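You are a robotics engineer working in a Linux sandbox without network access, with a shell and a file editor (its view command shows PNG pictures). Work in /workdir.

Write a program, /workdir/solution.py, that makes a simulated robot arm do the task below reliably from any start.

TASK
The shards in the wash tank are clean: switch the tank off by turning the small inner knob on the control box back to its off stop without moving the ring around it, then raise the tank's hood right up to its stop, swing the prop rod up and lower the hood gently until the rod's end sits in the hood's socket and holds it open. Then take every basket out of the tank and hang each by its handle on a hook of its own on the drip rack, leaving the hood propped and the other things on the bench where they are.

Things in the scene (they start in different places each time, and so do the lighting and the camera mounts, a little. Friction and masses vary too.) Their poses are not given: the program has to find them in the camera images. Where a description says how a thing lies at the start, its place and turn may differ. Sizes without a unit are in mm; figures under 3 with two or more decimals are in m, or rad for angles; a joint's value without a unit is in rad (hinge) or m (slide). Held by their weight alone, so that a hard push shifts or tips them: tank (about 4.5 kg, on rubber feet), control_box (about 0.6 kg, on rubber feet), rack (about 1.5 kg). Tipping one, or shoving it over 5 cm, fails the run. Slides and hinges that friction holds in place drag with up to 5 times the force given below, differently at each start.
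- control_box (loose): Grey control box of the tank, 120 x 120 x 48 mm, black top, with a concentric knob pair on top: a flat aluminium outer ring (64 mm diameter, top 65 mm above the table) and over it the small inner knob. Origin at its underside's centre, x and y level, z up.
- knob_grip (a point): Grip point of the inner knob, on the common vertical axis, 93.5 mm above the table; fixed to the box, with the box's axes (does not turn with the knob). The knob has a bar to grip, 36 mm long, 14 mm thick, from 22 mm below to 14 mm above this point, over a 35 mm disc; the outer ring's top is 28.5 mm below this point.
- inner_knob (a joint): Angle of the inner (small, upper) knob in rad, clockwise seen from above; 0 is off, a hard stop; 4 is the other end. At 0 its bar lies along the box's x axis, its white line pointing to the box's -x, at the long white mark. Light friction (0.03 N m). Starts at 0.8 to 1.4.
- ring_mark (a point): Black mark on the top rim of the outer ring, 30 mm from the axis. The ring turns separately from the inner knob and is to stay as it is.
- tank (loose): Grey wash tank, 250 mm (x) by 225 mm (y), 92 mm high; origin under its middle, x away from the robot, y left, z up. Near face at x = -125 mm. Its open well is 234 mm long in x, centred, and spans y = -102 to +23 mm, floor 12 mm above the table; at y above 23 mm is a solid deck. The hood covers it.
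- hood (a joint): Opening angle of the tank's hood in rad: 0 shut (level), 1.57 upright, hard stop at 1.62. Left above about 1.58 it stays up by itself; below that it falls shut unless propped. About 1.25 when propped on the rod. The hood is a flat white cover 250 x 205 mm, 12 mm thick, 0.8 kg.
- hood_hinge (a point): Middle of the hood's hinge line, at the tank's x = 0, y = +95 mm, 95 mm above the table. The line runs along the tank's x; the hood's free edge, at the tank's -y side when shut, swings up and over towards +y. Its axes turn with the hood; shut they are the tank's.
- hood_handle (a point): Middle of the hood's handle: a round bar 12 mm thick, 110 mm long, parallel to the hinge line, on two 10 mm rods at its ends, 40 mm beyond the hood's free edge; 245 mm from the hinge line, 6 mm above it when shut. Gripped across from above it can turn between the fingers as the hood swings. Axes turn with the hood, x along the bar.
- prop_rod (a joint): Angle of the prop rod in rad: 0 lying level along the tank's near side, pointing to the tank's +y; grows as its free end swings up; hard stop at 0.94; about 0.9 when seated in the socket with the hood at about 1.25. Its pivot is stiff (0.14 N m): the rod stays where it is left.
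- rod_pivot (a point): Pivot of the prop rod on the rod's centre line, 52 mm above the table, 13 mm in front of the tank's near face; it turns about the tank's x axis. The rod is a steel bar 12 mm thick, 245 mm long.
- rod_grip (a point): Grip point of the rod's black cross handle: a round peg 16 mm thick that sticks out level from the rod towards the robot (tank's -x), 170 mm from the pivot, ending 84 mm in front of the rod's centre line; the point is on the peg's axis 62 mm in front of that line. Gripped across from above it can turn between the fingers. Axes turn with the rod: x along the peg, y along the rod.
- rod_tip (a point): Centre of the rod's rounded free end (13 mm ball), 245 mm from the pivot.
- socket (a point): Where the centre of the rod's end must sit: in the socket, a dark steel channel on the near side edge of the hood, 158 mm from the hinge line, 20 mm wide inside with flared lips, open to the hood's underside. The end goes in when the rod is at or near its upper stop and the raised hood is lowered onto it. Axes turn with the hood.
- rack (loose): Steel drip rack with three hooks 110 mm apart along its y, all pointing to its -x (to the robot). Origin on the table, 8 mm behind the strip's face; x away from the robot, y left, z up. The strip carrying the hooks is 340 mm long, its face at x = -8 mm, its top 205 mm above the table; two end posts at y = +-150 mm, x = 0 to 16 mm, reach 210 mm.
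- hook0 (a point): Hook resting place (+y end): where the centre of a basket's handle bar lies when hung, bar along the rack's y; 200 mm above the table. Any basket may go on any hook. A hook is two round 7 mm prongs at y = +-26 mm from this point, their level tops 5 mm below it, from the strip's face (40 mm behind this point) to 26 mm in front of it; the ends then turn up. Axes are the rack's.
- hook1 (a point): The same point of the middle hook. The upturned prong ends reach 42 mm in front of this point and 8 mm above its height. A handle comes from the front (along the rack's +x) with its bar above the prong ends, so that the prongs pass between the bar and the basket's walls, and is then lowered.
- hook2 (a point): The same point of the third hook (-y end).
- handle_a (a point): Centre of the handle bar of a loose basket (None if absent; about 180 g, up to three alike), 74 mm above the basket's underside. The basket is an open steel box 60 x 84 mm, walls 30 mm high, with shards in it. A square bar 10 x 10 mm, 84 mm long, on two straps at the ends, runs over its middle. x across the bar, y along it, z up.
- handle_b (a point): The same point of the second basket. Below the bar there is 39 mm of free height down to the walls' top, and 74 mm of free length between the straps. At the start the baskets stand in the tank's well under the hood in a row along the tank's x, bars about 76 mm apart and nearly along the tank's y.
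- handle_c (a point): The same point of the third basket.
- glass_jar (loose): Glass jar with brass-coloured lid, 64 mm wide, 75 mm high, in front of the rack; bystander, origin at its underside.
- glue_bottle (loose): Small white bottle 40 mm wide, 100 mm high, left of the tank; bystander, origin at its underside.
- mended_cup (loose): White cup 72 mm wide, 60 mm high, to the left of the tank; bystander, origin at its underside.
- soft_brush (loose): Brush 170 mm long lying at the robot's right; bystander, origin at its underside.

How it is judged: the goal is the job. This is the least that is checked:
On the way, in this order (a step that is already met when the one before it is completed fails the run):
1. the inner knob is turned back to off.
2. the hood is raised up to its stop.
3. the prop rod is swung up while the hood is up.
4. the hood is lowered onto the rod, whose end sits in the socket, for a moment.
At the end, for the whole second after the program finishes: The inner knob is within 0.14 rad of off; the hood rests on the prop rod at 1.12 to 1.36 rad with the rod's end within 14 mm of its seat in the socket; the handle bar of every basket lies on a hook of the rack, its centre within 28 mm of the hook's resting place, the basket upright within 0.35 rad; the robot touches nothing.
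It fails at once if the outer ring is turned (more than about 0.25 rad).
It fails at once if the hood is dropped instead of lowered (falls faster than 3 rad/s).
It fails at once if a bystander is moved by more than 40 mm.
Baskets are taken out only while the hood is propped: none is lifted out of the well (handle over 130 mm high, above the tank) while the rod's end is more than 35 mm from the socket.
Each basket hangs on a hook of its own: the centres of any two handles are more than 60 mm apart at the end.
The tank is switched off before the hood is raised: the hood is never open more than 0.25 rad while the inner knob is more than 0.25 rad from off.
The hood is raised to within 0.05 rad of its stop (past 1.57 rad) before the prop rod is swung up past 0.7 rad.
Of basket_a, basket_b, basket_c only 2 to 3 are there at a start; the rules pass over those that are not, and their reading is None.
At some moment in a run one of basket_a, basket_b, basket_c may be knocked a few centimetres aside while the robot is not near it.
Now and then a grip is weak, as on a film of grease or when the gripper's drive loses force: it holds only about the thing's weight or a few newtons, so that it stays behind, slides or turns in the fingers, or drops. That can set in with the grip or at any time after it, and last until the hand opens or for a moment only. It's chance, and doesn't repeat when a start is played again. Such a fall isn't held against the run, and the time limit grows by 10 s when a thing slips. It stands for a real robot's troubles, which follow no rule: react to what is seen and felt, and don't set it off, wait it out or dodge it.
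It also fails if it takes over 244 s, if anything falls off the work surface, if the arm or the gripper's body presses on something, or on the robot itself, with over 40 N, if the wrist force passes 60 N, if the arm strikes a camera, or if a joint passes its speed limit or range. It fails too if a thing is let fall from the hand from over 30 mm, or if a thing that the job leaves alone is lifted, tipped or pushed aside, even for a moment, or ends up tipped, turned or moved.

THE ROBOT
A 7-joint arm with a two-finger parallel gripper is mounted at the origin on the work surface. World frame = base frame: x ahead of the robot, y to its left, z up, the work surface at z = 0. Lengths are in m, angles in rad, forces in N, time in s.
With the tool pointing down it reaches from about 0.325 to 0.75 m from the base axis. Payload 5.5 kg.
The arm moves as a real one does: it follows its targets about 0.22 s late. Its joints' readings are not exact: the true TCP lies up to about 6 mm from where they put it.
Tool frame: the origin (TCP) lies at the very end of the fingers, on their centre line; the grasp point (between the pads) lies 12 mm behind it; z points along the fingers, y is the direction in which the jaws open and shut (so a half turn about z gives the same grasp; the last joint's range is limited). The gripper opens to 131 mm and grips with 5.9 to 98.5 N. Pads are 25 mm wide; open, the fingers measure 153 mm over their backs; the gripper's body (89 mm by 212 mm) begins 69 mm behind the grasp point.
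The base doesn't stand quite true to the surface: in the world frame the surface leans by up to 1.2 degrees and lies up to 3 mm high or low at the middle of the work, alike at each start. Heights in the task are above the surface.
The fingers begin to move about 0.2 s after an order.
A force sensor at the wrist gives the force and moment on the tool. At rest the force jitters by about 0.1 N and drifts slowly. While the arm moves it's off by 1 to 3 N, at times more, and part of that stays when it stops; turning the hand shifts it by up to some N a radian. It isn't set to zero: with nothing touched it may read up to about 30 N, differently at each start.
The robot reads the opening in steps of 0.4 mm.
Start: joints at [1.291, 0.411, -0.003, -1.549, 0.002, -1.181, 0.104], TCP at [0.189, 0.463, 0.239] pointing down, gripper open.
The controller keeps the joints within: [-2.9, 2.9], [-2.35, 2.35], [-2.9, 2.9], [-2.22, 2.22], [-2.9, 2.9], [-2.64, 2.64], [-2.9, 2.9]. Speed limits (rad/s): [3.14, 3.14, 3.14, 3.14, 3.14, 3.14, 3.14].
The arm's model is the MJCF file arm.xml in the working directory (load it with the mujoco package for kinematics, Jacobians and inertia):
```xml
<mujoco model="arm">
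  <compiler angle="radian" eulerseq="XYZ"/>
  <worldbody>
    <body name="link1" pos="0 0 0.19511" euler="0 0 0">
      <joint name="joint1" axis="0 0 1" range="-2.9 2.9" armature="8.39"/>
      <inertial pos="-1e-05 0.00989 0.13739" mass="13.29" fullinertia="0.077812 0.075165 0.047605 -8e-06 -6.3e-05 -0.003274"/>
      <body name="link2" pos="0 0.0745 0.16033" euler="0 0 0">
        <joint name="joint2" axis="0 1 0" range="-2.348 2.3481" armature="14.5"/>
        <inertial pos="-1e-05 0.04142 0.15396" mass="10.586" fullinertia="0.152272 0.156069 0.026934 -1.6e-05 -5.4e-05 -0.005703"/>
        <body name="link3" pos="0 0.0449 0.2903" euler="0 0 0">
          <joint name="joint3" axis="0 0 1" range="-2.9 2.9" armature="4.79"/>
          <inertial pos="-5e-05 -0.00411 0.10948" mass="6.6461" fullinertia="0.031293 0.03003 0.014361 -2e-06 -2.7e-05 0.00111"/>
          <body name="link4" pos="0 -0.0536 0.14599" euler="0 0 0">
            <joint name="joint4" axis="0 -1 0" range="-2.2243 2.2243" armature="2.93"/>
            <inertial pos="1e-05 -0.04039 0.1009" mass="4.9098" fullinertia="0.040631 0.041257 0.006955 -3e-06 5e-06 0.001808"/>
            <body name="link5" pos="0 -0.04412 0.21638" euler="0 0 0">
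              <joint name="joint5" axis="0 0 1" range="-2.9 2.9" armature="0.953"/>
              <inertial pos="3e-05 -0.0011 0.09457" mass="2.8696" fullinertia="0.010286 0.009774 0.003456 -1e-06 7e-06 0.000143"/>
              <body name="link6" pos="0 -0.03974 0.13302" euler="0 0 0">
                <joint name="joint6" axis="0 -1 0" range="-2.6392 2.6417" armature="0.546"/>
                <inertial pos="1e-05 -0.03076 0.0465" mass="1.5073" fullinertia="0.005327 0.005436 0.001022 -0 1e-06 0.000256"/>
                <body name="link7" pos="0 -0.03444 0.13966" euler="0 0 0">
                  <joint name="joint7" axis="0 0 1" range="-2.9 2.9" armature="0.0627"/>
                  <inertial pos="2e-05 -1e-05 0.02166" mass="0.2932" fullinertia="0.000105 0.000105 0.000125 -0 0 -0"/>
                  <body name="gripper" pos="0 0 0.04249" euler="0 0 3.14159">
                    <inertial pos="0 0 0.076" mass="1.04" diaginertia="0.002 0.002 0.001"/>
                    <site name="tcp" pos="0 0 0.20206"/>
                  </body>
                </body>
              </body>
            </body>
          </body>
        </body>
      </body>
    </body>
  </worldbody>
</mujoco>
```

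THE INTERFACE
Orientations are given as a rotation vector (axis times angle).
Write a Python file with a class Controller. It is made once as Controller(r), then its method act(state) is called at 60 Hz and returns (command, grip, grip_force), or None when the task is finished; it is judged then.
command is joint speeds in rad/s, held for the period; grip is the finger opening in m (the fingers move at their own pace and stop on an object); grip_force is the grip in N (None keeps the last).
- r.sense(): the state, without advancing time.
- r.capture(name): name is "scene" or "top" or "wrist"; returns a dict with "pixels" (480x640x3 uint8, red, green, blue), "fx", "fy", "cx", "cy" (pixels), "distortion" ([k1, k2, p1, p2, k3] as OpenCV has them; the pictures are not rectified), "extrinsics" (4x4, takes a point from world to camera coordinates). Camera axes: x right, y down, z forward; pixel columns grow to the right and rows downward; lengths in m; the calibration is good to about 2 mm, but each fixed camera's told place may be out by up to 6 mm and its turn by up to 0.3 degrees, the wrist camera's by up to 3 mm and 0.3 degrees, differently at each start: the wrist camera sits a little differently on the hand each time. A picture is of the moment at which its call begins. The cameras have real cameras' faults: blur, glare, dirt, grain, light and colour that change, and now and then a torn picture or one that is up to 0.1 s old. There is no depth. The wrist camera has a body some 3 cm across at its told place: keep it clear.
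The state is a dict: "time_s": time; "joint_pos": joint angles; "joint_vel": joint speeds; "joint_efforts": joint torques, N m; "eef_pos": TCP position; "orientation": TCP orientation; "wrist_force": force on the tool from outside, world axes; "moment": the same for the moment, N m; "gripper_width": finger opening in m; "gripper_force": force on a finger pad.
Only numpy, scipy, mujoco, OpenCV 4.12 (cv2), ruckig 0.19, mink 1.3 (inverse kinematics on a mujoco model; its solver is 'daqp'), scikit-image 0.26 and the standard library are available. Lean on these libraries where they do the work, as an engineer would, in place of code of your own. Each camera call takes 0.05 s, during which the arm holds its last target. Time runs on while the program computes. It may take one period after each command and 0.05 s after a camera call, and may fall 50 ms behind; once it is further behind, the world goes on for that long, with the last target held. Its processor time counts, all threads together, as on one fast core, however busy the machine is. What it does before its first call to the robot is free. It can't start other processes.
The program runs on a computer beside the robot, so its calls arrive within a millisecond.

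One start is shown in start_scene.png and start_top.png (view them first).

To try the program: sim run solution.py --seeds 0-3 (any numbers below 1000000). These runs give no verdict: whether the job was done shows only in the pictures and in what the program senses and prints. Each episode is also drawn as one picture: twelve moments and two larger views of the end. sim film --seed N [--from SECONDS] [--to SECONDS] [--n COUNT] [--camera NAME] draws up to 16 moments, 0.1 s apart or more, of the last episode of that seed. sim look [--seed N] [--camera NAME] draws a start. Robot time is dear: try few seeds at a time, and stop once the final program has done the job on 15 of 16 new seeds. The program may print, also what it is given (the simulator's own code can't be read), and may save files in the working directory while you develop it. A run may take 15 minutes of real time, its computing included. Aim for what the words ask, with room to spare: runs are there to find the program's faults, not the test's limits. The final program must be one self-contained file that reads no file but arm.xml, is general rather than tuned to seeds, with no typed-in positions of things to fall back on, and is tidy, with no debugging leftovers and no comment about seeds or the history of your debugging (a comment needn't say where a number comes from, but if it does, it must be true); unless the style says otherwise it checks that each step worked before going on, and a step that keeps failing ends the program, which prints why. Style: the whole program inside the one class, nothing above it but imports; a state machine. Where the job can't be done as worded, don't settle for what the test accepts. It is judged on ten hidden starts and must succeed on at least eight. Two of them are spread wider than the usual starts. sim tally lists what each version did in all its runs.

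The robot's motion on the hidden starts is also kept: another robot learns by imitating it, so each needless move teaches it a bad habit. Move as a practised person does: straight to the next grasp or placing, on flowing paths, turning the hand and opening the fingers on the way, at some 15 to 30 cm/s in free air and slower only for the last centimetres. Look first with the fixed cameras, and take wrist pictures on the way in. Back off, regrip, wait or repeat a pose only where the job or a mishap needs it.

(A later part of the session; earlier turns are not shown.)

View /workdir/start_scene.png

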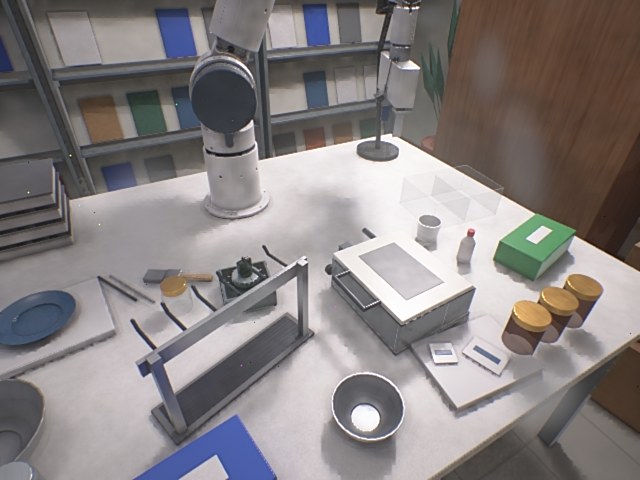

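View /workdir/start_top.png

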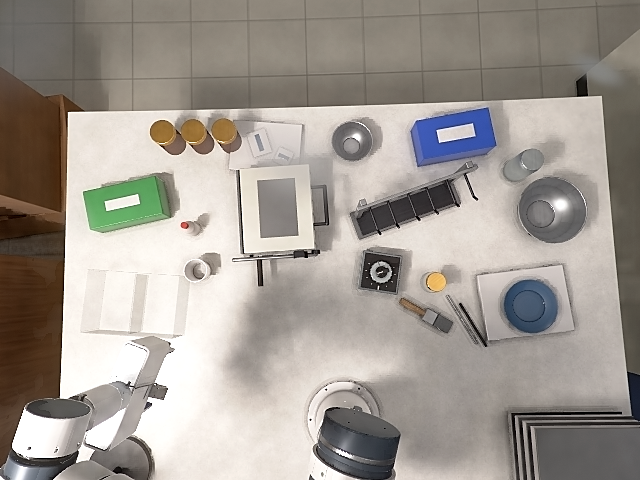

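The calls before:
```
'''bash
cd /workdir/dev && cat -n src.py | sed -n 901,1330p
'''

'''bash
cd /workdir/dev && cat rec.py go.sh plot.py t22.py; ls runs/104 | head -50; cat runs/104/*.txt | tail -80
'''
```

```text
   901	            # A picture holds the target still, so the target first runs ahead by half of that time.
   902	            looking = bool(watch) and clock > next_look and 0.015 < left < sight
   903	            pose = np.array([np.interp(clock + 0.025 * looking, times, column) for column in path.T])
   904	            tcp = self.tcp_at(np.array([adjust(pose) if adjust else pose]))[0]
   905	            yield self.drive(self.target + self.ik_step(self.target + self.steady[:7], tcp))
   906	            self.views = []
   907	            if looking:
   908	                self.found = self.glance([next(cameras)], watch)
   909	                next_look = clock + 0.3
   910	        return None
   911	
   912	    def reach(self, goal, depth, opening, watch, moved=None, slide=False):
   913	        """Go to a grasp, the last depth along the fingers, which open on the way.
   914	
   915	        Returns None, or "bump" after backing off from a touch, or "moved" if moved() said so.
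   916	        With slide the fingers may leave the bar that they are on along it.
   917	        """
   918	        here = self.pose_at(self.target)
   919	        out, back = self.backwards(here), self.backwards(goal)
   920	        change = goal - here
   921	        change[3] = (change[3] + np.pi) % (2 * np.pi) - np.pi
   922	        if self.lengths(np.outer((0, 1), change))[-1] < 0.04:
   923	            path = np.linspace(here, here + change, 20)
   924	        else:
   925	            exits = [(0.01 * out, 0.045 * out)]
   926	            exits += [np.outer((0.3, 1), (-0.13, 0, 0.01, 0, 0, 0))] if slide else []
   927	            path = self.route(exits, [goal + (depth + 0.035) * back, goal + 0.4 * depth * back, goal], opening)
   928	        self.tare = self.force
   929	        length = self.lengths(path)[-1]
   930	
   931	        def event(left):
   932	            if length - left > 0.06 or left < 0.1:
   933	                self.opening = opening
   934	            return "bump" if np.linalg.norm(self.felt()) > 10 else moved and moved() and "moved"
   935	
   936	        trouble = yield from self.follow(path, event, watch, zone=0.5 * depth)
   937	        if trouble == "bump":
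   938	            yield from self.retrace(path, 0.04)
   939	        return trouble
   940	
   941	    def retrace(self, path, distance):
   942	        """Go back some distance along the path just followed."""
   943	        here = self.pose_at(self.target)
   944	        back = path[max(np.argmin(np.linalg.norm(path[:, :3] - here[:3], axis=1)), 2)::-1]
   945	        back = back[:max(np.searchsorted(self.lengths(back), distance), 3)]
   946	        yield from self.follow(back - back[0] + here, creep=0.2)
   947	        yield from self.wait(0.2)
   948	
   949	    def back_off(self, distance=0.04):
   950	        """Draw the hand back along its fingers."""
   951	        here = self.pose_at(self.target)
   952	        yield from self.follow(np.linspace(here, here + distance * self.backwards(here), 20), creep=0.2)
   953	        yield from self.wait(0.2)
   954	
   955	    def grip(self, width, force, watch):
   956	        """Close the fingers. True if they stop on something of about that width."""
   957	        self.opening, self.squeeze = 0.0, force
   958	        start = self.state["time_s"]
   959	        yield from self.wait(0.15)
   960	        self.glance(["scene"], watch)
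   961	        self.tare = self.force
   962	        while self.state["gripper_force"] < 0.6 * force and self.state["time_s"] - start < 1.0:
   963	            yield np.zeros(7)
   964	        yield from self.wait(0.05)
   965	        return -0.004 < self.state["gripper_width"] - width < 0.009
   966	
   967	    def release(self, opening, cameras=()):
   968	        """Open the fingers, and take pictures while they start to move."""
   969	        self.opening = opening
   970	        start = self.state["time_s"]
   971	        yield np.zeros(7)
   972	        self.glance(cameras)
   973	        while self.state["gripper_width"] < opening - 0.012 and self.state["time_s"] - start < 1.0:
   974	            yield np.zeros(7)
   975	
   976	    def push_to_stop(self, path, resistance, firm, rigid, loads=(-2, 2), **pace):
   977	        """Move what is gripped until resistance() grows by firm in the last zone of the path.
   978	
   979	        The thing cannot move in the direction rigid(pose): the hand shifts along its fingers to keep
   980	        the load that way within loads.
   981	        Returns "stop"; "lost" if the fingers close or are forced open; "bump"; or None at the path's end.
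   982	        """
   983	        width, drag, give = self.state["gripper_width"], 0, 0
   984	
   985	        def event(left):
   986	            nonlocal drag
   987	            if left > pace["zone"]:
   988	                drag += 0.12 * (resistance() - drag)
   989	            if not 0.007 < self.state["gripper_width"] < width + 0.004:
   990	                return "lost"
   991	            if left < pace["zone"] and resistance() > drag + firm:
   992	                return "stop"
   993	            return np.linalg.norm(self.felt()) > 35 and "bump"
   994	
   995	        def adjust(pose):
   996	            nonlocal give
   997	            load, back = self.felt() @ rigid(pose), self.backwards(pose)
   998	            give += 0.001 * self.PERIOD * (load - np.clip(load, *loads)) * (rigid(pose) @ back[:3])
   999	            give = np.clip(give, -0.006, 0.01)
  1000	            return pose + give * back
  1001	
  1002	        return (yield from self.follow(path, event, adjust=adjust, **pace))
  1003	
  1004	    def swing(self, stroke, part, firm, speed, zone):
  1005	        """Carry the gripped bar of a hinged part along its arc, or until it meets a stop."""
  1006	        ahead = stroke[-1, :3] - stroke[-2, :3]
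  1007	        ahead /= np.linalg.norm(ahead)
  1008	
  1009	        def spoke(pose):
  1010	            vector = (pose[:3] - self.model.body(part).pos) * (0, 1, 1)
  1011	            return vector / np.linalg.norm(vector)
  1012	
  1013	        return (yield from self.push_to_stop(stroke, lambda: -self.felt() @ ahead, firm, spoke,
  1014	                                             speed=speed, creep=0.018, zone=zone, accel=0.35))
  1015	
  1016	    # ------------------------------------------------------------------ states
  1017	
  1018	    def survey(self):
  1019	        """Find the tank, the control box and the rack with the fixed cameras."""
  1020	        wrist, scene, top = map(self.shoot, ("wrist", "scene", "top"))
  1021	        self.eyes = ["scene", "wrist"] if wrist else ["scene"]
  1022	        for things, turn in ((["tank", "hood", "rod"], 60), (["box"], 45), (["rack"], 60)):
  1023	            yaws = np.radians(np.arange(-turn, turn + 1, 3))
  1024	            scores, xs, ys = self.search(top, things, "bench", ((0.3, 0.8), (-0.55, 0.55)), 0, yaws, 0.004)
  1025	            k, i, j = np.unravel_index(scores.argmax(), scores.shape)
  1026	            self.assume(things[0], (xs[i], ys[j], yaws[k]), (0.005, 0.005, 0.03))
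  1027	        self.assume("knob", -1.1, 0.2)
  1028	        tops = [top, self.shoot("top")]
  1029	        found = Counter()
  1030	        for view in filter(None, (top, scene, wrist, tops[1], self.shoot("scene"))):
  1031	            found |= Counter(self.look(view, ["hood", "rack", "tank", "rod", "box", "hand"]))
  1032	        if min(found["hood"], found["rack"], found["box"]) < 0.45:
  1033	            yield from self.wait(0.3)
  1034	            return self.failed("the tank, the control box or the rack is not found", "survey")
  1035	
  1036	        # The box is square: its white marks tell which way it faces.
  1037	        yaw, on = self.index["box.rz"], np.arange(-1.7, -0.5, 0.02)
  1038	        facings = self.x[yaw] + np.pi / 2 * np.array([0, -1, 1, 2])
  1039	        clarity = []
  1040	        for facing in facings:
  1041	            self.x[yaw] = facing
  1042	            clarity.append(self.read_knob(tops, on))
  1043	        self.x[yaw] = facings[np.argmax(clarity)]
  1044	        self.read_knob(tops, on)
  1045	        return "switch off"
  1046	
  1047	    def switch_off(self):
  1048	        """Turn the inner knob back to its stop, pressing down so that the light box stays put."""
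  1049	        self.anchor("box")
  1050	        start = self.x[self.index["knob.rz"]]
  1051	
  1052	        def turn(flip, lead, high, roll, pitch, aside):
  1053	            """The stroke runs past off: the stop is found by feel."""
  1054	            angles = np.linspace(start + lead, 0.2 + lead / 2, 41)
  1055	            return np.c_[aside * np.cos(angles), aside * np.sin(angles), np.full(41, 0.095 + high),
  1056	                         angles + flip, np.tile((roll, pitch), (41, 1))]
  1057	
  1058	        # To keep clear of the rack the hand may lean (rolled pads take only the bar's top)
  1059	        # and start with its jaws already turned a little ahead of the bar.
  1060	        holds = [(0, 0), (0.006, 0), *product([0.012], np.arange(-3, 4) / 10), (0.015, -0.38), (0.015, 0.38)]
  1061	        leads = (0, 0.25) if start < -0.5 else (0,)
  1062	        options = [(0.3 * flip + 2 * lead + 25 * high + 4 * abs(roll) + 3 * abs(pitch) + 40 * abs(aside),
  1063	                    (flip, lead, high, roll, pitch, aside))
  1064	                   for flip, lead, (high, roll), pitch, aside
  1065	                   in product((0, np.pi), leads, holds, np.arange(-0.4, 0.21, 0.1), (0, -0.008))]
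  1066	        stroke = self.choose_stroke(turn, options, 0.044, "knob.rz", np.linspace(start, 0, 41))
  1067	        if stroke is None:
  1068	            return self.failed("there is no room to turn the knob", "give up")
  1069	        print(stroke[0])  # DEBUG
  1070	        if (yield from self.reach(stroke[0], 0.04, 0.044, ["box", "hand", "rack"])):
  1071	            return self.failed("touched something on the way to the knob", "switch off")
  1072	        if not (yield from self.grip(0.016, 12, ["box", "hand", "rack"])):
  1073	            yield from self.release(0.044)
  1074	            return self.failed("missed the knob", "switch off")
  1075	        yield from self.follow(np.linspace(stroke[0], stroke[0] - 0.006 * self.UP, 10),
  1076	                               lambda left: self.felt()[2] > 4, speed=0.01)
  1077	        stroke[:, 2] = self.pose_at(self.target)[2]
  1078	
  1079	        def torque():
  1080	            """Moment against the turn, moved from the sensor to the knob's axis."""
  1081	            lever = Rotation.from_rotvec(self.state["orientation"]).apply((0, 0, 0.205))
  1082	            return np.cross(lever, self.state["wrist_force"] - self.tare)[2] - self.state["moment"][2]
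  1083	
  1084	        first, past = torque(), stroke[-1, 3] % np.pi
  1085	        end = yield from self.push_to_stop(stroke, lambda: torque() - first, 0.12, lambda pose: self.UP[:3],
  1086	                                           loads=(7, 18), creep=0.03, zone=0.17 * (past - 0.03),
  1087	                                           speed=0.18 / (1 + 2 * np.hypot(*stroke[0, 4:])))
  1088	        # A bar that lags the pads holds them apart.
  1089	        lag = max(self.state["gripper_width"] - 0.0145 - 0.012 * abs(stroke[0, 4]), 0) / 0.025
  1090	        yield from self.release(0.036, ["scene", "scene"])
  1091	        # The box may have given way, so the hand's turn is taken from where the box is seen now.
  1092	        before = self.x[self.joints("box")]  # DEBUG
  1093	        self.assume("box", self.x[self.joints("box")], (0.004, 0.004, 0.08))
  1094	        self.assume("knob", 0, 0.02)
  1095	        seen = self.review(["box"])["box"]
  1096	        self.anchor("box")
  1097	        angle = (self.pose_at(self.state["joint_pos"])[3] + np.pi / 2) % np.pi - np.pi / 2 - lag
  1098	        print("knob", end, round(angle, 3), round(lag, 2), round(seen, 2), self.x[self.joints("box")] - before)  # DEBUG
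  1099	        self.assume("knob", min(angle, 0), 0.02)
  1100	        if angle < -0.06 or (end != "stop" and seen < 0.5):
  1101	            return self.failed("the knob is not at its stop", "switch off")
  1102	        return "raise hood"
  1103	
  1104	    def handle_stroke(self, end, options):
  1105	        """Poses that carry the hood's handle to the angle end.
  1106	
  1107	        An option is the grip's place along the bar, its depth, and the first yaw, roll and pitch;
  1108	        the hand straightens as the hood rises.
  1109	        """
  1110	        angles = np.linspace(-self.x[self.index["hood.rx"]], end, 41)
  1111	        blend = np.clip((angles[:, None] - angles[0]) / 1.2, 0, 1)
  1112	        bar = Rotation.from_euler("x", -angles[:, None]).apply((0, -0.245, 0.006)) + self.model.body("hood").pos
  1113	        highest = bar[np.argmax(angles)]
  1114	        last = next((pitch for pitch in (-0.1, -0.25)
  1115	                     if self.reachable(self.tcp_at(np.r_[highest, 0, 0, pitch][None])[0])), -0.45)
  1116	
  1117	        def arc(along, depth, *first):
  1118	            turns = (1 - blend) * first + blend * (0, 0, last)
  1119	            return np.c_[bar + (along, 0, 0) + Rotation.from_euler("ZXY", turns).apply((0, 0, -depth)), turns]
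  1120	
  1121	        priced = [(5 * abs(along) + 30 * (0.008 - depth) + 2 * abs(yaw) + abs(roll) + abs(pitch - last),
  1122	                   (along, depth, yaw, roll, pitch)) for along, depth, yaw, roll, pitch in options]
  1123	        return self.choose_stroke(arc, priced, 0.036, "hood.rx", -angles)
  1124	
  1125	    def raise_hood(self):
  1126	        """Lift the hood by its handle right up to its stop."""
  1127	        self.anchor("tank")
  1128	        options = product((0, -0.03, 0.03), (0.008, 0.001), (0, -0.25, 0.25), (0, -0.2, -0.35, -0.5),
  1129	                          (0.4, 0.15, -0.1, -0.25, -0.45))
  1130	        stroke = self.handle_stroke(self.HOOD_STOP + 0.045, options)
  1131	        if stroke is None:
  1132	            return self.failed("there is no room to grip the hood's handle", "give up")
  1133	        print(stroke[0])  # DEBUG
  1134	        if (yield from self.reach(stroke[0], 0.03, 0.036, ["hood", "tank", "hand", "rack"])):
  1135	            return self.failed("touched something on the way to the handle", "raise hood")
  1136	        end = "lost"
  1137	        if (yield from self.grip(0.012, 10, ["hood", "tank", "hand"])):
  1138	            end = yield from self.swing(stroke, "hood", 3, 0.2, 0.012)
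  1139	        yield from self.release(0.036, self.FIXED)
  1140	        if end in ("lost", "bump"):
  1141	            yield from self.back_off()
  1142	            self.glance(self.FIXED)
  1143	        angle = self.hood_angle(self.HOOD_STOP)
  1144	        print("hood", end, round(angle, 3))  # DEBUG
  1145	        return "raise rod" if angle > 1.59 else self.failed("the hood is not at its stop", "raise hood")
  1146	
  1147	    def raise_rod(self):
  1148	        """Swing the prop rod up until its end is in line with the socket."""
  1149	        self.anchor("tank")
  1150	        start = self.x[self.index["rod.rx"]]
  1151	        if start > self.ROD_UP - 0.03:
  1152	            return "prop hood"
  1153	        # The stiff rod lags the hand a little. If it has fallen short, it is pushed on to its stop.
  1154	        angles = np.linspace(start, self.ROD_UP + (0.02 if start < 0.7 else 0.09), 41)
  1155	        peg = Rotation.from_euler("x", angles[:, None]).apply((-0.064, 0.17, 0)) + self.model.body("rod").pos
  1156	
  1157	        def arc(roll, pitch):
  1158	            poses = np.c_[peg, np.tile((0, roll, pitch), (len(peg), 1))]
  1159	            return poses - 0.009 * self.backwards(poses[0])
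  1160	
  1161	        options = [(abs(roll) + abs(pitch), (roll, pitch))
  1162	                   for roll, pitch in product((0, 0.15, 0.3, 0.45), (0.1, 0, -0.1, -0.2, -0.3))]
  1163	        stroke = self.choose_stroke(arc, options, 0.046, "rod.rx", angles)
  1164	        if stroke is None:
  1165	            return self.failed("there is no room to grip the rod", "give up")
  1166	        if (yield from self.reach(stroke[0], 0.03, 0.046, ["rod", "hood", "tank", "hand"], slide=True)):
  1167	            return self.failed("touched something on the way to the rod", "raise rod")
  1168	        self.glance(["scene"])
  1169	        if self.hood_angle(self.HOOD_STOP) < 1.58:
  1170	            return self.failed("the hood did not stay up", "raise hood")
  1171	        if (yield from self.grip(0.016, 12, ["rod", "tank", "hand"])):
  1172	            yield from self.swing(stroke, "rod", 4, 0.17, 0.17 * (angles[-1] - 0.9))
  1173	        yield from self.release(0.042, self.FIXED)
  1174	        angle = self.rod_angle(self.ROD_UP)
  1175	        print("rod", round(angle, 3))  # DEBUG
  1176	        return "prop hood" if angle > self.ROD_UP - 0.03 else self.failed("the rod is not up", "raise rod")
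  1177	
  1178	    def prop_hood(self):
  1179	        """Lower the hood until the rod's end sits in its socket."""
  1180	        self.anchor("tank")
  1181	        options = [(0, 0.008, 0, 0, pitch) for pitch in (-0.1, -0.25, -0.45)]
  1182	        stroke = self.handle_stroke(self.HOOD_PROPPED - 0.05, options)
  1183	        if stroke is None:
  1184	            return self.failed("the hood's handle is out of reach", "give up")
  1185	        if (yield from self.reach(stroke[0], 0.025, 0.04, ["hood", "tank", "hand"])):
  1186	            return self.failed("touched something on the way to the handle", "prop hood")
  1187	        end = "lost"
  1188	        if (yield from self.grip(0.012, 10, ["hood", "tank", "hand"])):
  1189	            end = yield from self.swing(stroke, "hood", 4, 0.09, 0.017)
  1190	        print("prop", end)  # DEBUG
  1191	        if end in (None, "bump") and not self.propped():
  1192	            return self.failed("the rod does not take the hood", "raise hood")
  1193	        yield from self.release(0.04)
  1194	        if end == "lost":
  1195	            yield from self.back_off()
  1196	        return "find"
  1197	
  1198	    def find(self):
  1199	        """Make sure that the hood is propped, and choose the next basket: a fallen one, or one in the well."""
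  1200	        yield np.zeros(7)
  1201	        if not self.propped():
  1202	            upright = -self.x[self.index["hood.rx"]] > 1.58
  1203	            return self.failed("the hood does not rest on the rod", "raise rod" if upright else "raise hood")
  1204	        names = [name for name in self.BASKETS if name not in self.hung.values()]
  1205	        for name in names:
  1206	            self.park(name)
  1207	        self.in_well = self.find_in_well(names)
  1208	        known = len(self.hung) + len(self.in_well)
  1209	        if self.fall is not None and known < self.count:
  1210	            self.basket = names[-1]
  1211	            if self.find_on_bench(self.basket, self.fall):
  1212	                return "pick"
  1213	            return self.failed("a basket that fell is not seen standing upright", "step aside")
  1214	        self.count = max(known, self.FEWEST)
  1215	        if not self.in_well:
  1216	            return "check"
  1217	        self.basket = self.in_well[0]
  1218	        return "pick"
  1219	
  1220	    def step_aside(self):
  1221	        """Swing the arm out of the top camera's view of what is under it."""
  1222	        self.anchor("bench")
  1223	        here = self.pose_at(self.target)
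  1224	        bearing = np.arctan2(here[1], here[0])
  1225	        turn = -0.55 if bearing > -0.75 else 1.0
  1226	        goal = np.array([0.45 * np.cos(bearing + turn), 0.45 * np.sin(bearing + turn), 0.33, here[3] + turn, 0, 0])
  1227	        exits = [np.outer((0.01, 0.045), self.backwards(here))]
  1228	        yield from self.follow(self.route(exits, [goal, goal], self.opening), creep=0.2)
  1229	        yield from self.wait(0.3)
  1230	        return "find"
  1231	
  1232	    def pick(self):
  1233	        """Grip the handle of the chosen basket."""
  1234	        name = self.basket
  1235	        self.anchor(name)
  1236	
  1237	        def lift(yaw, pitch):
  1238	            """A leaning hand grips a little to its own side, so that its fingers centre between the prongs."""
  1239	            poses = np.linspace((0, 0, 0, yaw, 0, pitch), (0, 0, 0.1, yaw, 0, pitch), 21)
  1240	            back = self.backwards(poses[0])
  1241	            return poses - 0.003 * back + (0, 0.01 * back[1], 0, 0, 0, 0)
  1242	
  1243	        options = [(abs(pitch) + 0.6 * (yaw > 0), (yaw, pitch))
  1244	                   for yaw, pitch in product((-np.pi / 2, np.pi / 2), np.arange(-16, 17) * 0.05)]
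  1245	        stroke = self.choose_stroke(lift, options, 0.036)
  1246	        if stroke is None:
  1247	            return self.failed("there is no room to grip the basket", "find")
  1248	        print(stroke[0])  # DEBUG
  1249	        watch = ["tank", name, "hand"]
  1250	        trouble = yield from self.reach(stroke[0], 0.03, 0.036, watch,
  1251	                                        lambda: name in self.in_well and self.knocked(name))
  1252	        if trouble:
  1253	            return self.failed("the basket was moved" if trouble == "moved" else "touched something", "find")
  1254	        if not (yield from self.grip(0.01, 30, watch)):
  1255	            yield from self.release(0.036)
  1256	            yield from self.back_off()
  1257	            return self.failed("missed the basket's handle", "find")
  1258	
  1259	        # The pads centre and square the bar; its place and turn between them are as last seen.
  1260	        self.pose_model(self.x, self.state)
  1261	        neutral = self.placement("hand") @ self.transform(self.IN_HAND, (0, 0, -0.012))
  1262	        local = np.linalg.inv(neutral) @ self.placement(name)
  1263	        self.assume("held", (0, *local[1:3, 3], 0, 0, np.arctan2(-local[1, 2], local[2, 2])),
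  1264	                    (0, 0.003, 0.001, 0, 0, 0.01))
  1265	        self.park(name)
  1266	        self.fall = None
  1267	        return "hang"
  1268	
  1269	    def hang(self):
  1270	        """Carry the basket to a free hook, bring it in over the prongs' ends and lower it."""
  1271	        self.anchor("rack", loaded=True)
  1272	
  1273	        def way_in(hook, yaw):
  1274	            shifts = (-0.14, 0.023), (-0.11, 0.023), (-0.05, 0.023), (-0.01, 0.023), (0, 0.015), (0, -0.005)
  1275	            return np.array([np.r_[np.add(self.HOOKS[hook], (x, 0, z)), yaw, 0, 0] for x, z in shifts])
  1276	
  1277	        def penalty(option, allowed):
  1278	            poses = way_in(*option)[[2, -1]]
  1279	            gap = self.clearance(poses, 0.036)[0].min()
  1280	            return 200 * max(0.012 - gap, 0) if all(map(self.reachable, self.tcp_at(poses))) else np.inf
  1281	
  1282	        yaw = self.pose_at(self.target)[3]
  1283	        options = [(0.1 * hook + 1 - np.cos(goal - yaw), (hook, goal))
  1284	                   for hook, goal in product(range(len(self.HOOKS)), (0, np.pi)) if hook not in self.hung]
  1285	        choice = self.cheapest(options, penalty)
  1286	        if choice is None:
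  1287	            return self.failed("no free hook is in reach", "give up")
  1288	        exits = [np.outer(heights, self.UP) for heights in ((0.06, 0.14), (0.05, 0.125))]
  1289	        poses = way_in(*choice)
  1290	        path = self.route(exits, poses[:3], 0.01, poses[3:])
  1291	        held, usual = self.joints("held"), np.zeros(3)
  1292	
  1293	        def event(left):
  1294	            # The basket may creep in the fingers; if it is not seen where expected, it may have slid or turned.
  1295	            self.cov[held, held] += np.square((0, 0.0001, 0.0002, 0, 0, 0.003))
  1296	            if self.views and self.views[0].camera == "scene" and left > 0.08 and self.found["held"] < 0.4:
  1297	                print("unseen %.2f/%.2f" % (left, self.found["held"]), end=" ")  # DEBUG
  1298	                self.assume("held", self.x[held], (0, 0.003, 0.005, 0, 0, 0.12))
  1299	            if left > 0.008:
  1300	                usual[:] += 0.05 * (self.felt() - usual)
  1301	            if self.state["gripper_width"] < 0.005:
  1302	                return "lost"
  1303	            if left < 0.02 and self.felt()[2] - usual[2] > (2.5 if left < 0.008 else 5):
  1304	                return "stop"
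  1305	            return np.linalg.norm(self.felt()) > 12 and "bump"
  1306	
  1307	        end = yield from self.follow(path, event, ["rack", "hand", "held"], 0.45, creep=0.015, zone=0.008)
  1308	        print("hang", choice, end, self.pose_at(self.state["joint_pos"]), self.x[self.joints("held")])  # DEBUG
  1309	        if end == "bump":
  1310	            yield from self.retrace(path, 0.09)
  1311	            self.assume("held", self.x[held], (0, 0.005, 0.005, 0, 0, 0.12))
  1312	            return self.failed("the basket touched something", "hang")
  1313	        near_hook = np.linalg.norm(self.pose_at(self.state["joint_pos"])[:3] - path[-1, :3]) < 0.09
  1314	        place = self.placement("held")[:2, 3]
  1315	        self.park("held")
  1316	        self.anchor("rack")
  1317	        yield from self.release(0.036)
  1318	        if near_hook and (self.hangs(choice[0], self.basket) or end == "stop"):
  1319	            self.hung[choice[0]] = self.basket
  1320	            return "find"
  1321	        self.fall = place
  1322	        return self.failed("the basket slipped from the fingers", "find")
  1323	
  1324	    def check(self):
  1325	        """Draw the hand back, and look whether every basket still hangs."""
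  1326	        self.anchor("rack")
  1327	        yield from self.back_off(0.06)
  1328	        self.glance(["scene"], ["rack"])
  1329	        for hook, name in self.hung.items():
  1330	            if not self.hangs(hook, name):
```

```text
import sys; sys.path.insert(0,'/workdir/dev')
import verbose as solution
import os, pickle, time, numpy as np
np.set_printoptions(precision=3,suppress=True,linewidth=200)
FAULT=eval(open('/workdir/dev/fault.txt').read())   # {(state, nth entry): (kind, seconds after entry)}
class Rec:
    def __init__(s,r,f): s.r=r; s.f=f; s.k=0
    def sense(s): s.st=s.r.sense(); return s.st
    def capture(s,n):
        c=s.r.capture(n); o=s.owner
        s.k+=1; pickle.dump(('pic',n,s.st,c,o.x.copy(),o.cov.astype(np.float32),o.step),open(s.f.name[:-8]+'/p%04d.pkl'%s.k,'wb')); s.f.flush(); return c
class Controller(solution.Controller):
    def __init__(s,r):
        name='/workdir/dev/runs/r%d'%(time.time()*1e6); print(name); os.mkdir(name); name+='/log.pkl'
        s.f=open(name,'wb'); w=Rec(r,s.f); w.owner=s; s.last=None; s.n={}; s.fault=None; super().__init__(w)
    def act(s,st):
        kind=s.fault[0] if s.fault and 0<st['time_s']-s.t0-s.fault[1]<.12 else None
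        if kind=='bump': st=dict(st,wrist_force=st['wrist_force']+[20,0,0])
        if kind=='shift' and s.fault[1]>0: s.x[s.joints(s.basket)[0]]+=.015; s.fault=None
        out=super().act(st)
        key=(s.step,sum(s.failures.values()),len(s.hung))
        if key!=s.last:
            print('[%.1f %s]'%(st['time_s'],s.step),end=' '); s.last=key; s.n[s.step]=s.n.get(s.step,-1)+1; s.t0=st['time_s']; s.fault=FAULT.get((s.step,s.n[s.step]))
        if kind=='open' and out: out=(out[0],.02,out[2])
        pickle.dump(('act',st,out,s.target.copy(),s.step,np.zeros(3)),s.f)
        if out is None: pickle.dump(('end',s.x,s.cov),s.f); s.f.close()
        return out
#!/bin/bash
cd /workdir; python dev/build.py; mkdir -p dev/runs
sim run dev/rec.py --seeds $1 > dev/log.txt 2>&1
python - <<'P'
import re,os
t=open('/workdir/dev/log.txt').read()
for m in re.finditer(r'seed (\d+):(?:(?!seed \d+:).)*?(/workdir/dev/runs/r\d+)',t,re.S):
    os.system('rm -rf /workdir/dev/runs/%s'%m[1]); os.rename(m[2],'/workdir/dev/runs/%s'%m[1])
print(re.sub(r' */workdir/dev/runs/r\d+\n','',t))
P
from off import *
from scipy.spatial.transform import Rotation as Rot
A,P=readrun(sys.argv[1]); t0,t1=(map(float,sys.argv[2:4]) if len(sys.argv)>2 else (0,999))
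A=[a for a in A if t0<=a[1]['time_s']<=t1]
T=np.array([a[1]['time_s'] for a in A]); g=lambda k: np.array([a[1][k] for a in A])
F=g('wrist_force'); F=F-F[0]; M=g('moment'); M=M-M[0]; X=g('eef_pos'); V=np.r_[0,np.linalg.norm(np.diff(X,axis=0),axis=1)/np.diff(T)]
rows=[('force',F,-30,30),('moment z',M[:,2:],-.6,.6),('speed',V[:,None],0,.4),('width mm, pad N',np.c_[g('gripper_width')*1000,g('gripper_force')],0,60),('give mm',np.array([a[5] for a in A])*1000,-6,6)]
W,H=1900,230; im=np.full((H*len(rows),W,3),255,np.uint8); xs=(T-T[0])/(T[-1]-T[0])*(W-50)+45
for k,(n,Y,lo,hi) in enumerate(rows):
    f=lambda y: k*H+H-10-(np.clip(y,lo,hi)-lo)/(hi-lo)*(H-25)
    for y in np.linspace(lo,hi,7): cv2.line(im,(45,int(f(y))),(W,int(f(y))),(215,)*3); cv2.putText(im,'%.3g'%y,(0,int(f(y))),0,.4,(0,0,0))
    for c,y in zip([(220,0,0),(0,150,0),(0,0,220)],Y.T): cv2.polylines(im,[np.c_[xs,f(y)].astype(np.int32)],0,c,1,cv2.LINE_AA)
    cv2.putText(im,n,(60,k*H+25),0,.6,(0,0,0))
for t in np.arange(np.ceil(T[0]),T[-1],1 if T[-1]-T[0]<45 else 2): x=int(np.interp(t,T,xs)); cv2.line(im,(x,0),(x,len(im)),(225,)*3); cv2.putText(im,'%d'%t,(x,12),0,.4,(0,0,0))
save('dev/plot.png',im)
from off import *
s,t0,t1=eval(sys.argv[1])
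A,P=readrun(s); c=Controller(Fake()); x=[p for p in P if p[6]=='pick' and p[2]['time_s']<t0+1][-1][4]; c.steady=x; c.frame='tank'; c.loaded=False; c.state=A[0][1]
B=[a for a in A if t0<a[1]['time_s']<t1]
for a in B[::4]:
    b=a[1]; print('%.2f'%b['time_s'],(c.pose_at(b['joint_pos'])*[1e3,1e3,1e3,1,1,1]).round(2),(b['wrist_force']-B[0][1]['wrist_force']).round(1),(b['moment']-B[0][1]['moment']).round(2),'%.1f %.1f'%(1e3*b['gripper_width'],b['gripper_force']))
log.pkl
p0001.pkl
p0002.pkl
p0003.pkl
p0004.pkl
p0005.pkl
p0006.pkl
p0007.pkl
p0008.pkl
p0009.pkl
p0010.pkl
p0011.pkl
p0012.pkl
p0013.pkl
p0014.pkl
p0015.pkl
p0016.pkl
p0017.pkl
p0018.pkl
p0019.pkl
p0020.pkl
p0021.pkl
p0022.pkl
p0023.pkl
p0024.pkl
p0025.pkl
p0026.pkl
p0027.pkl
p0028.pkl
p0029.pkl
p0030.pkl
p0031.pkl
p0032.pkl
p0033.pkl
p0034.pkl
p0035.pkl
p0036.pkl
p0037.pkl
p0038.pkl
p0039.pkl
p0040.pkl
p0041.pkl
p0042.pkl
p0043.pkl
p0044.pkl
p0045.pkl
p0046.pkl
p0047.pkl
p0048.pkl
p0049.pkl
cat: 'runs/104/*.txt': No such file or directory
```

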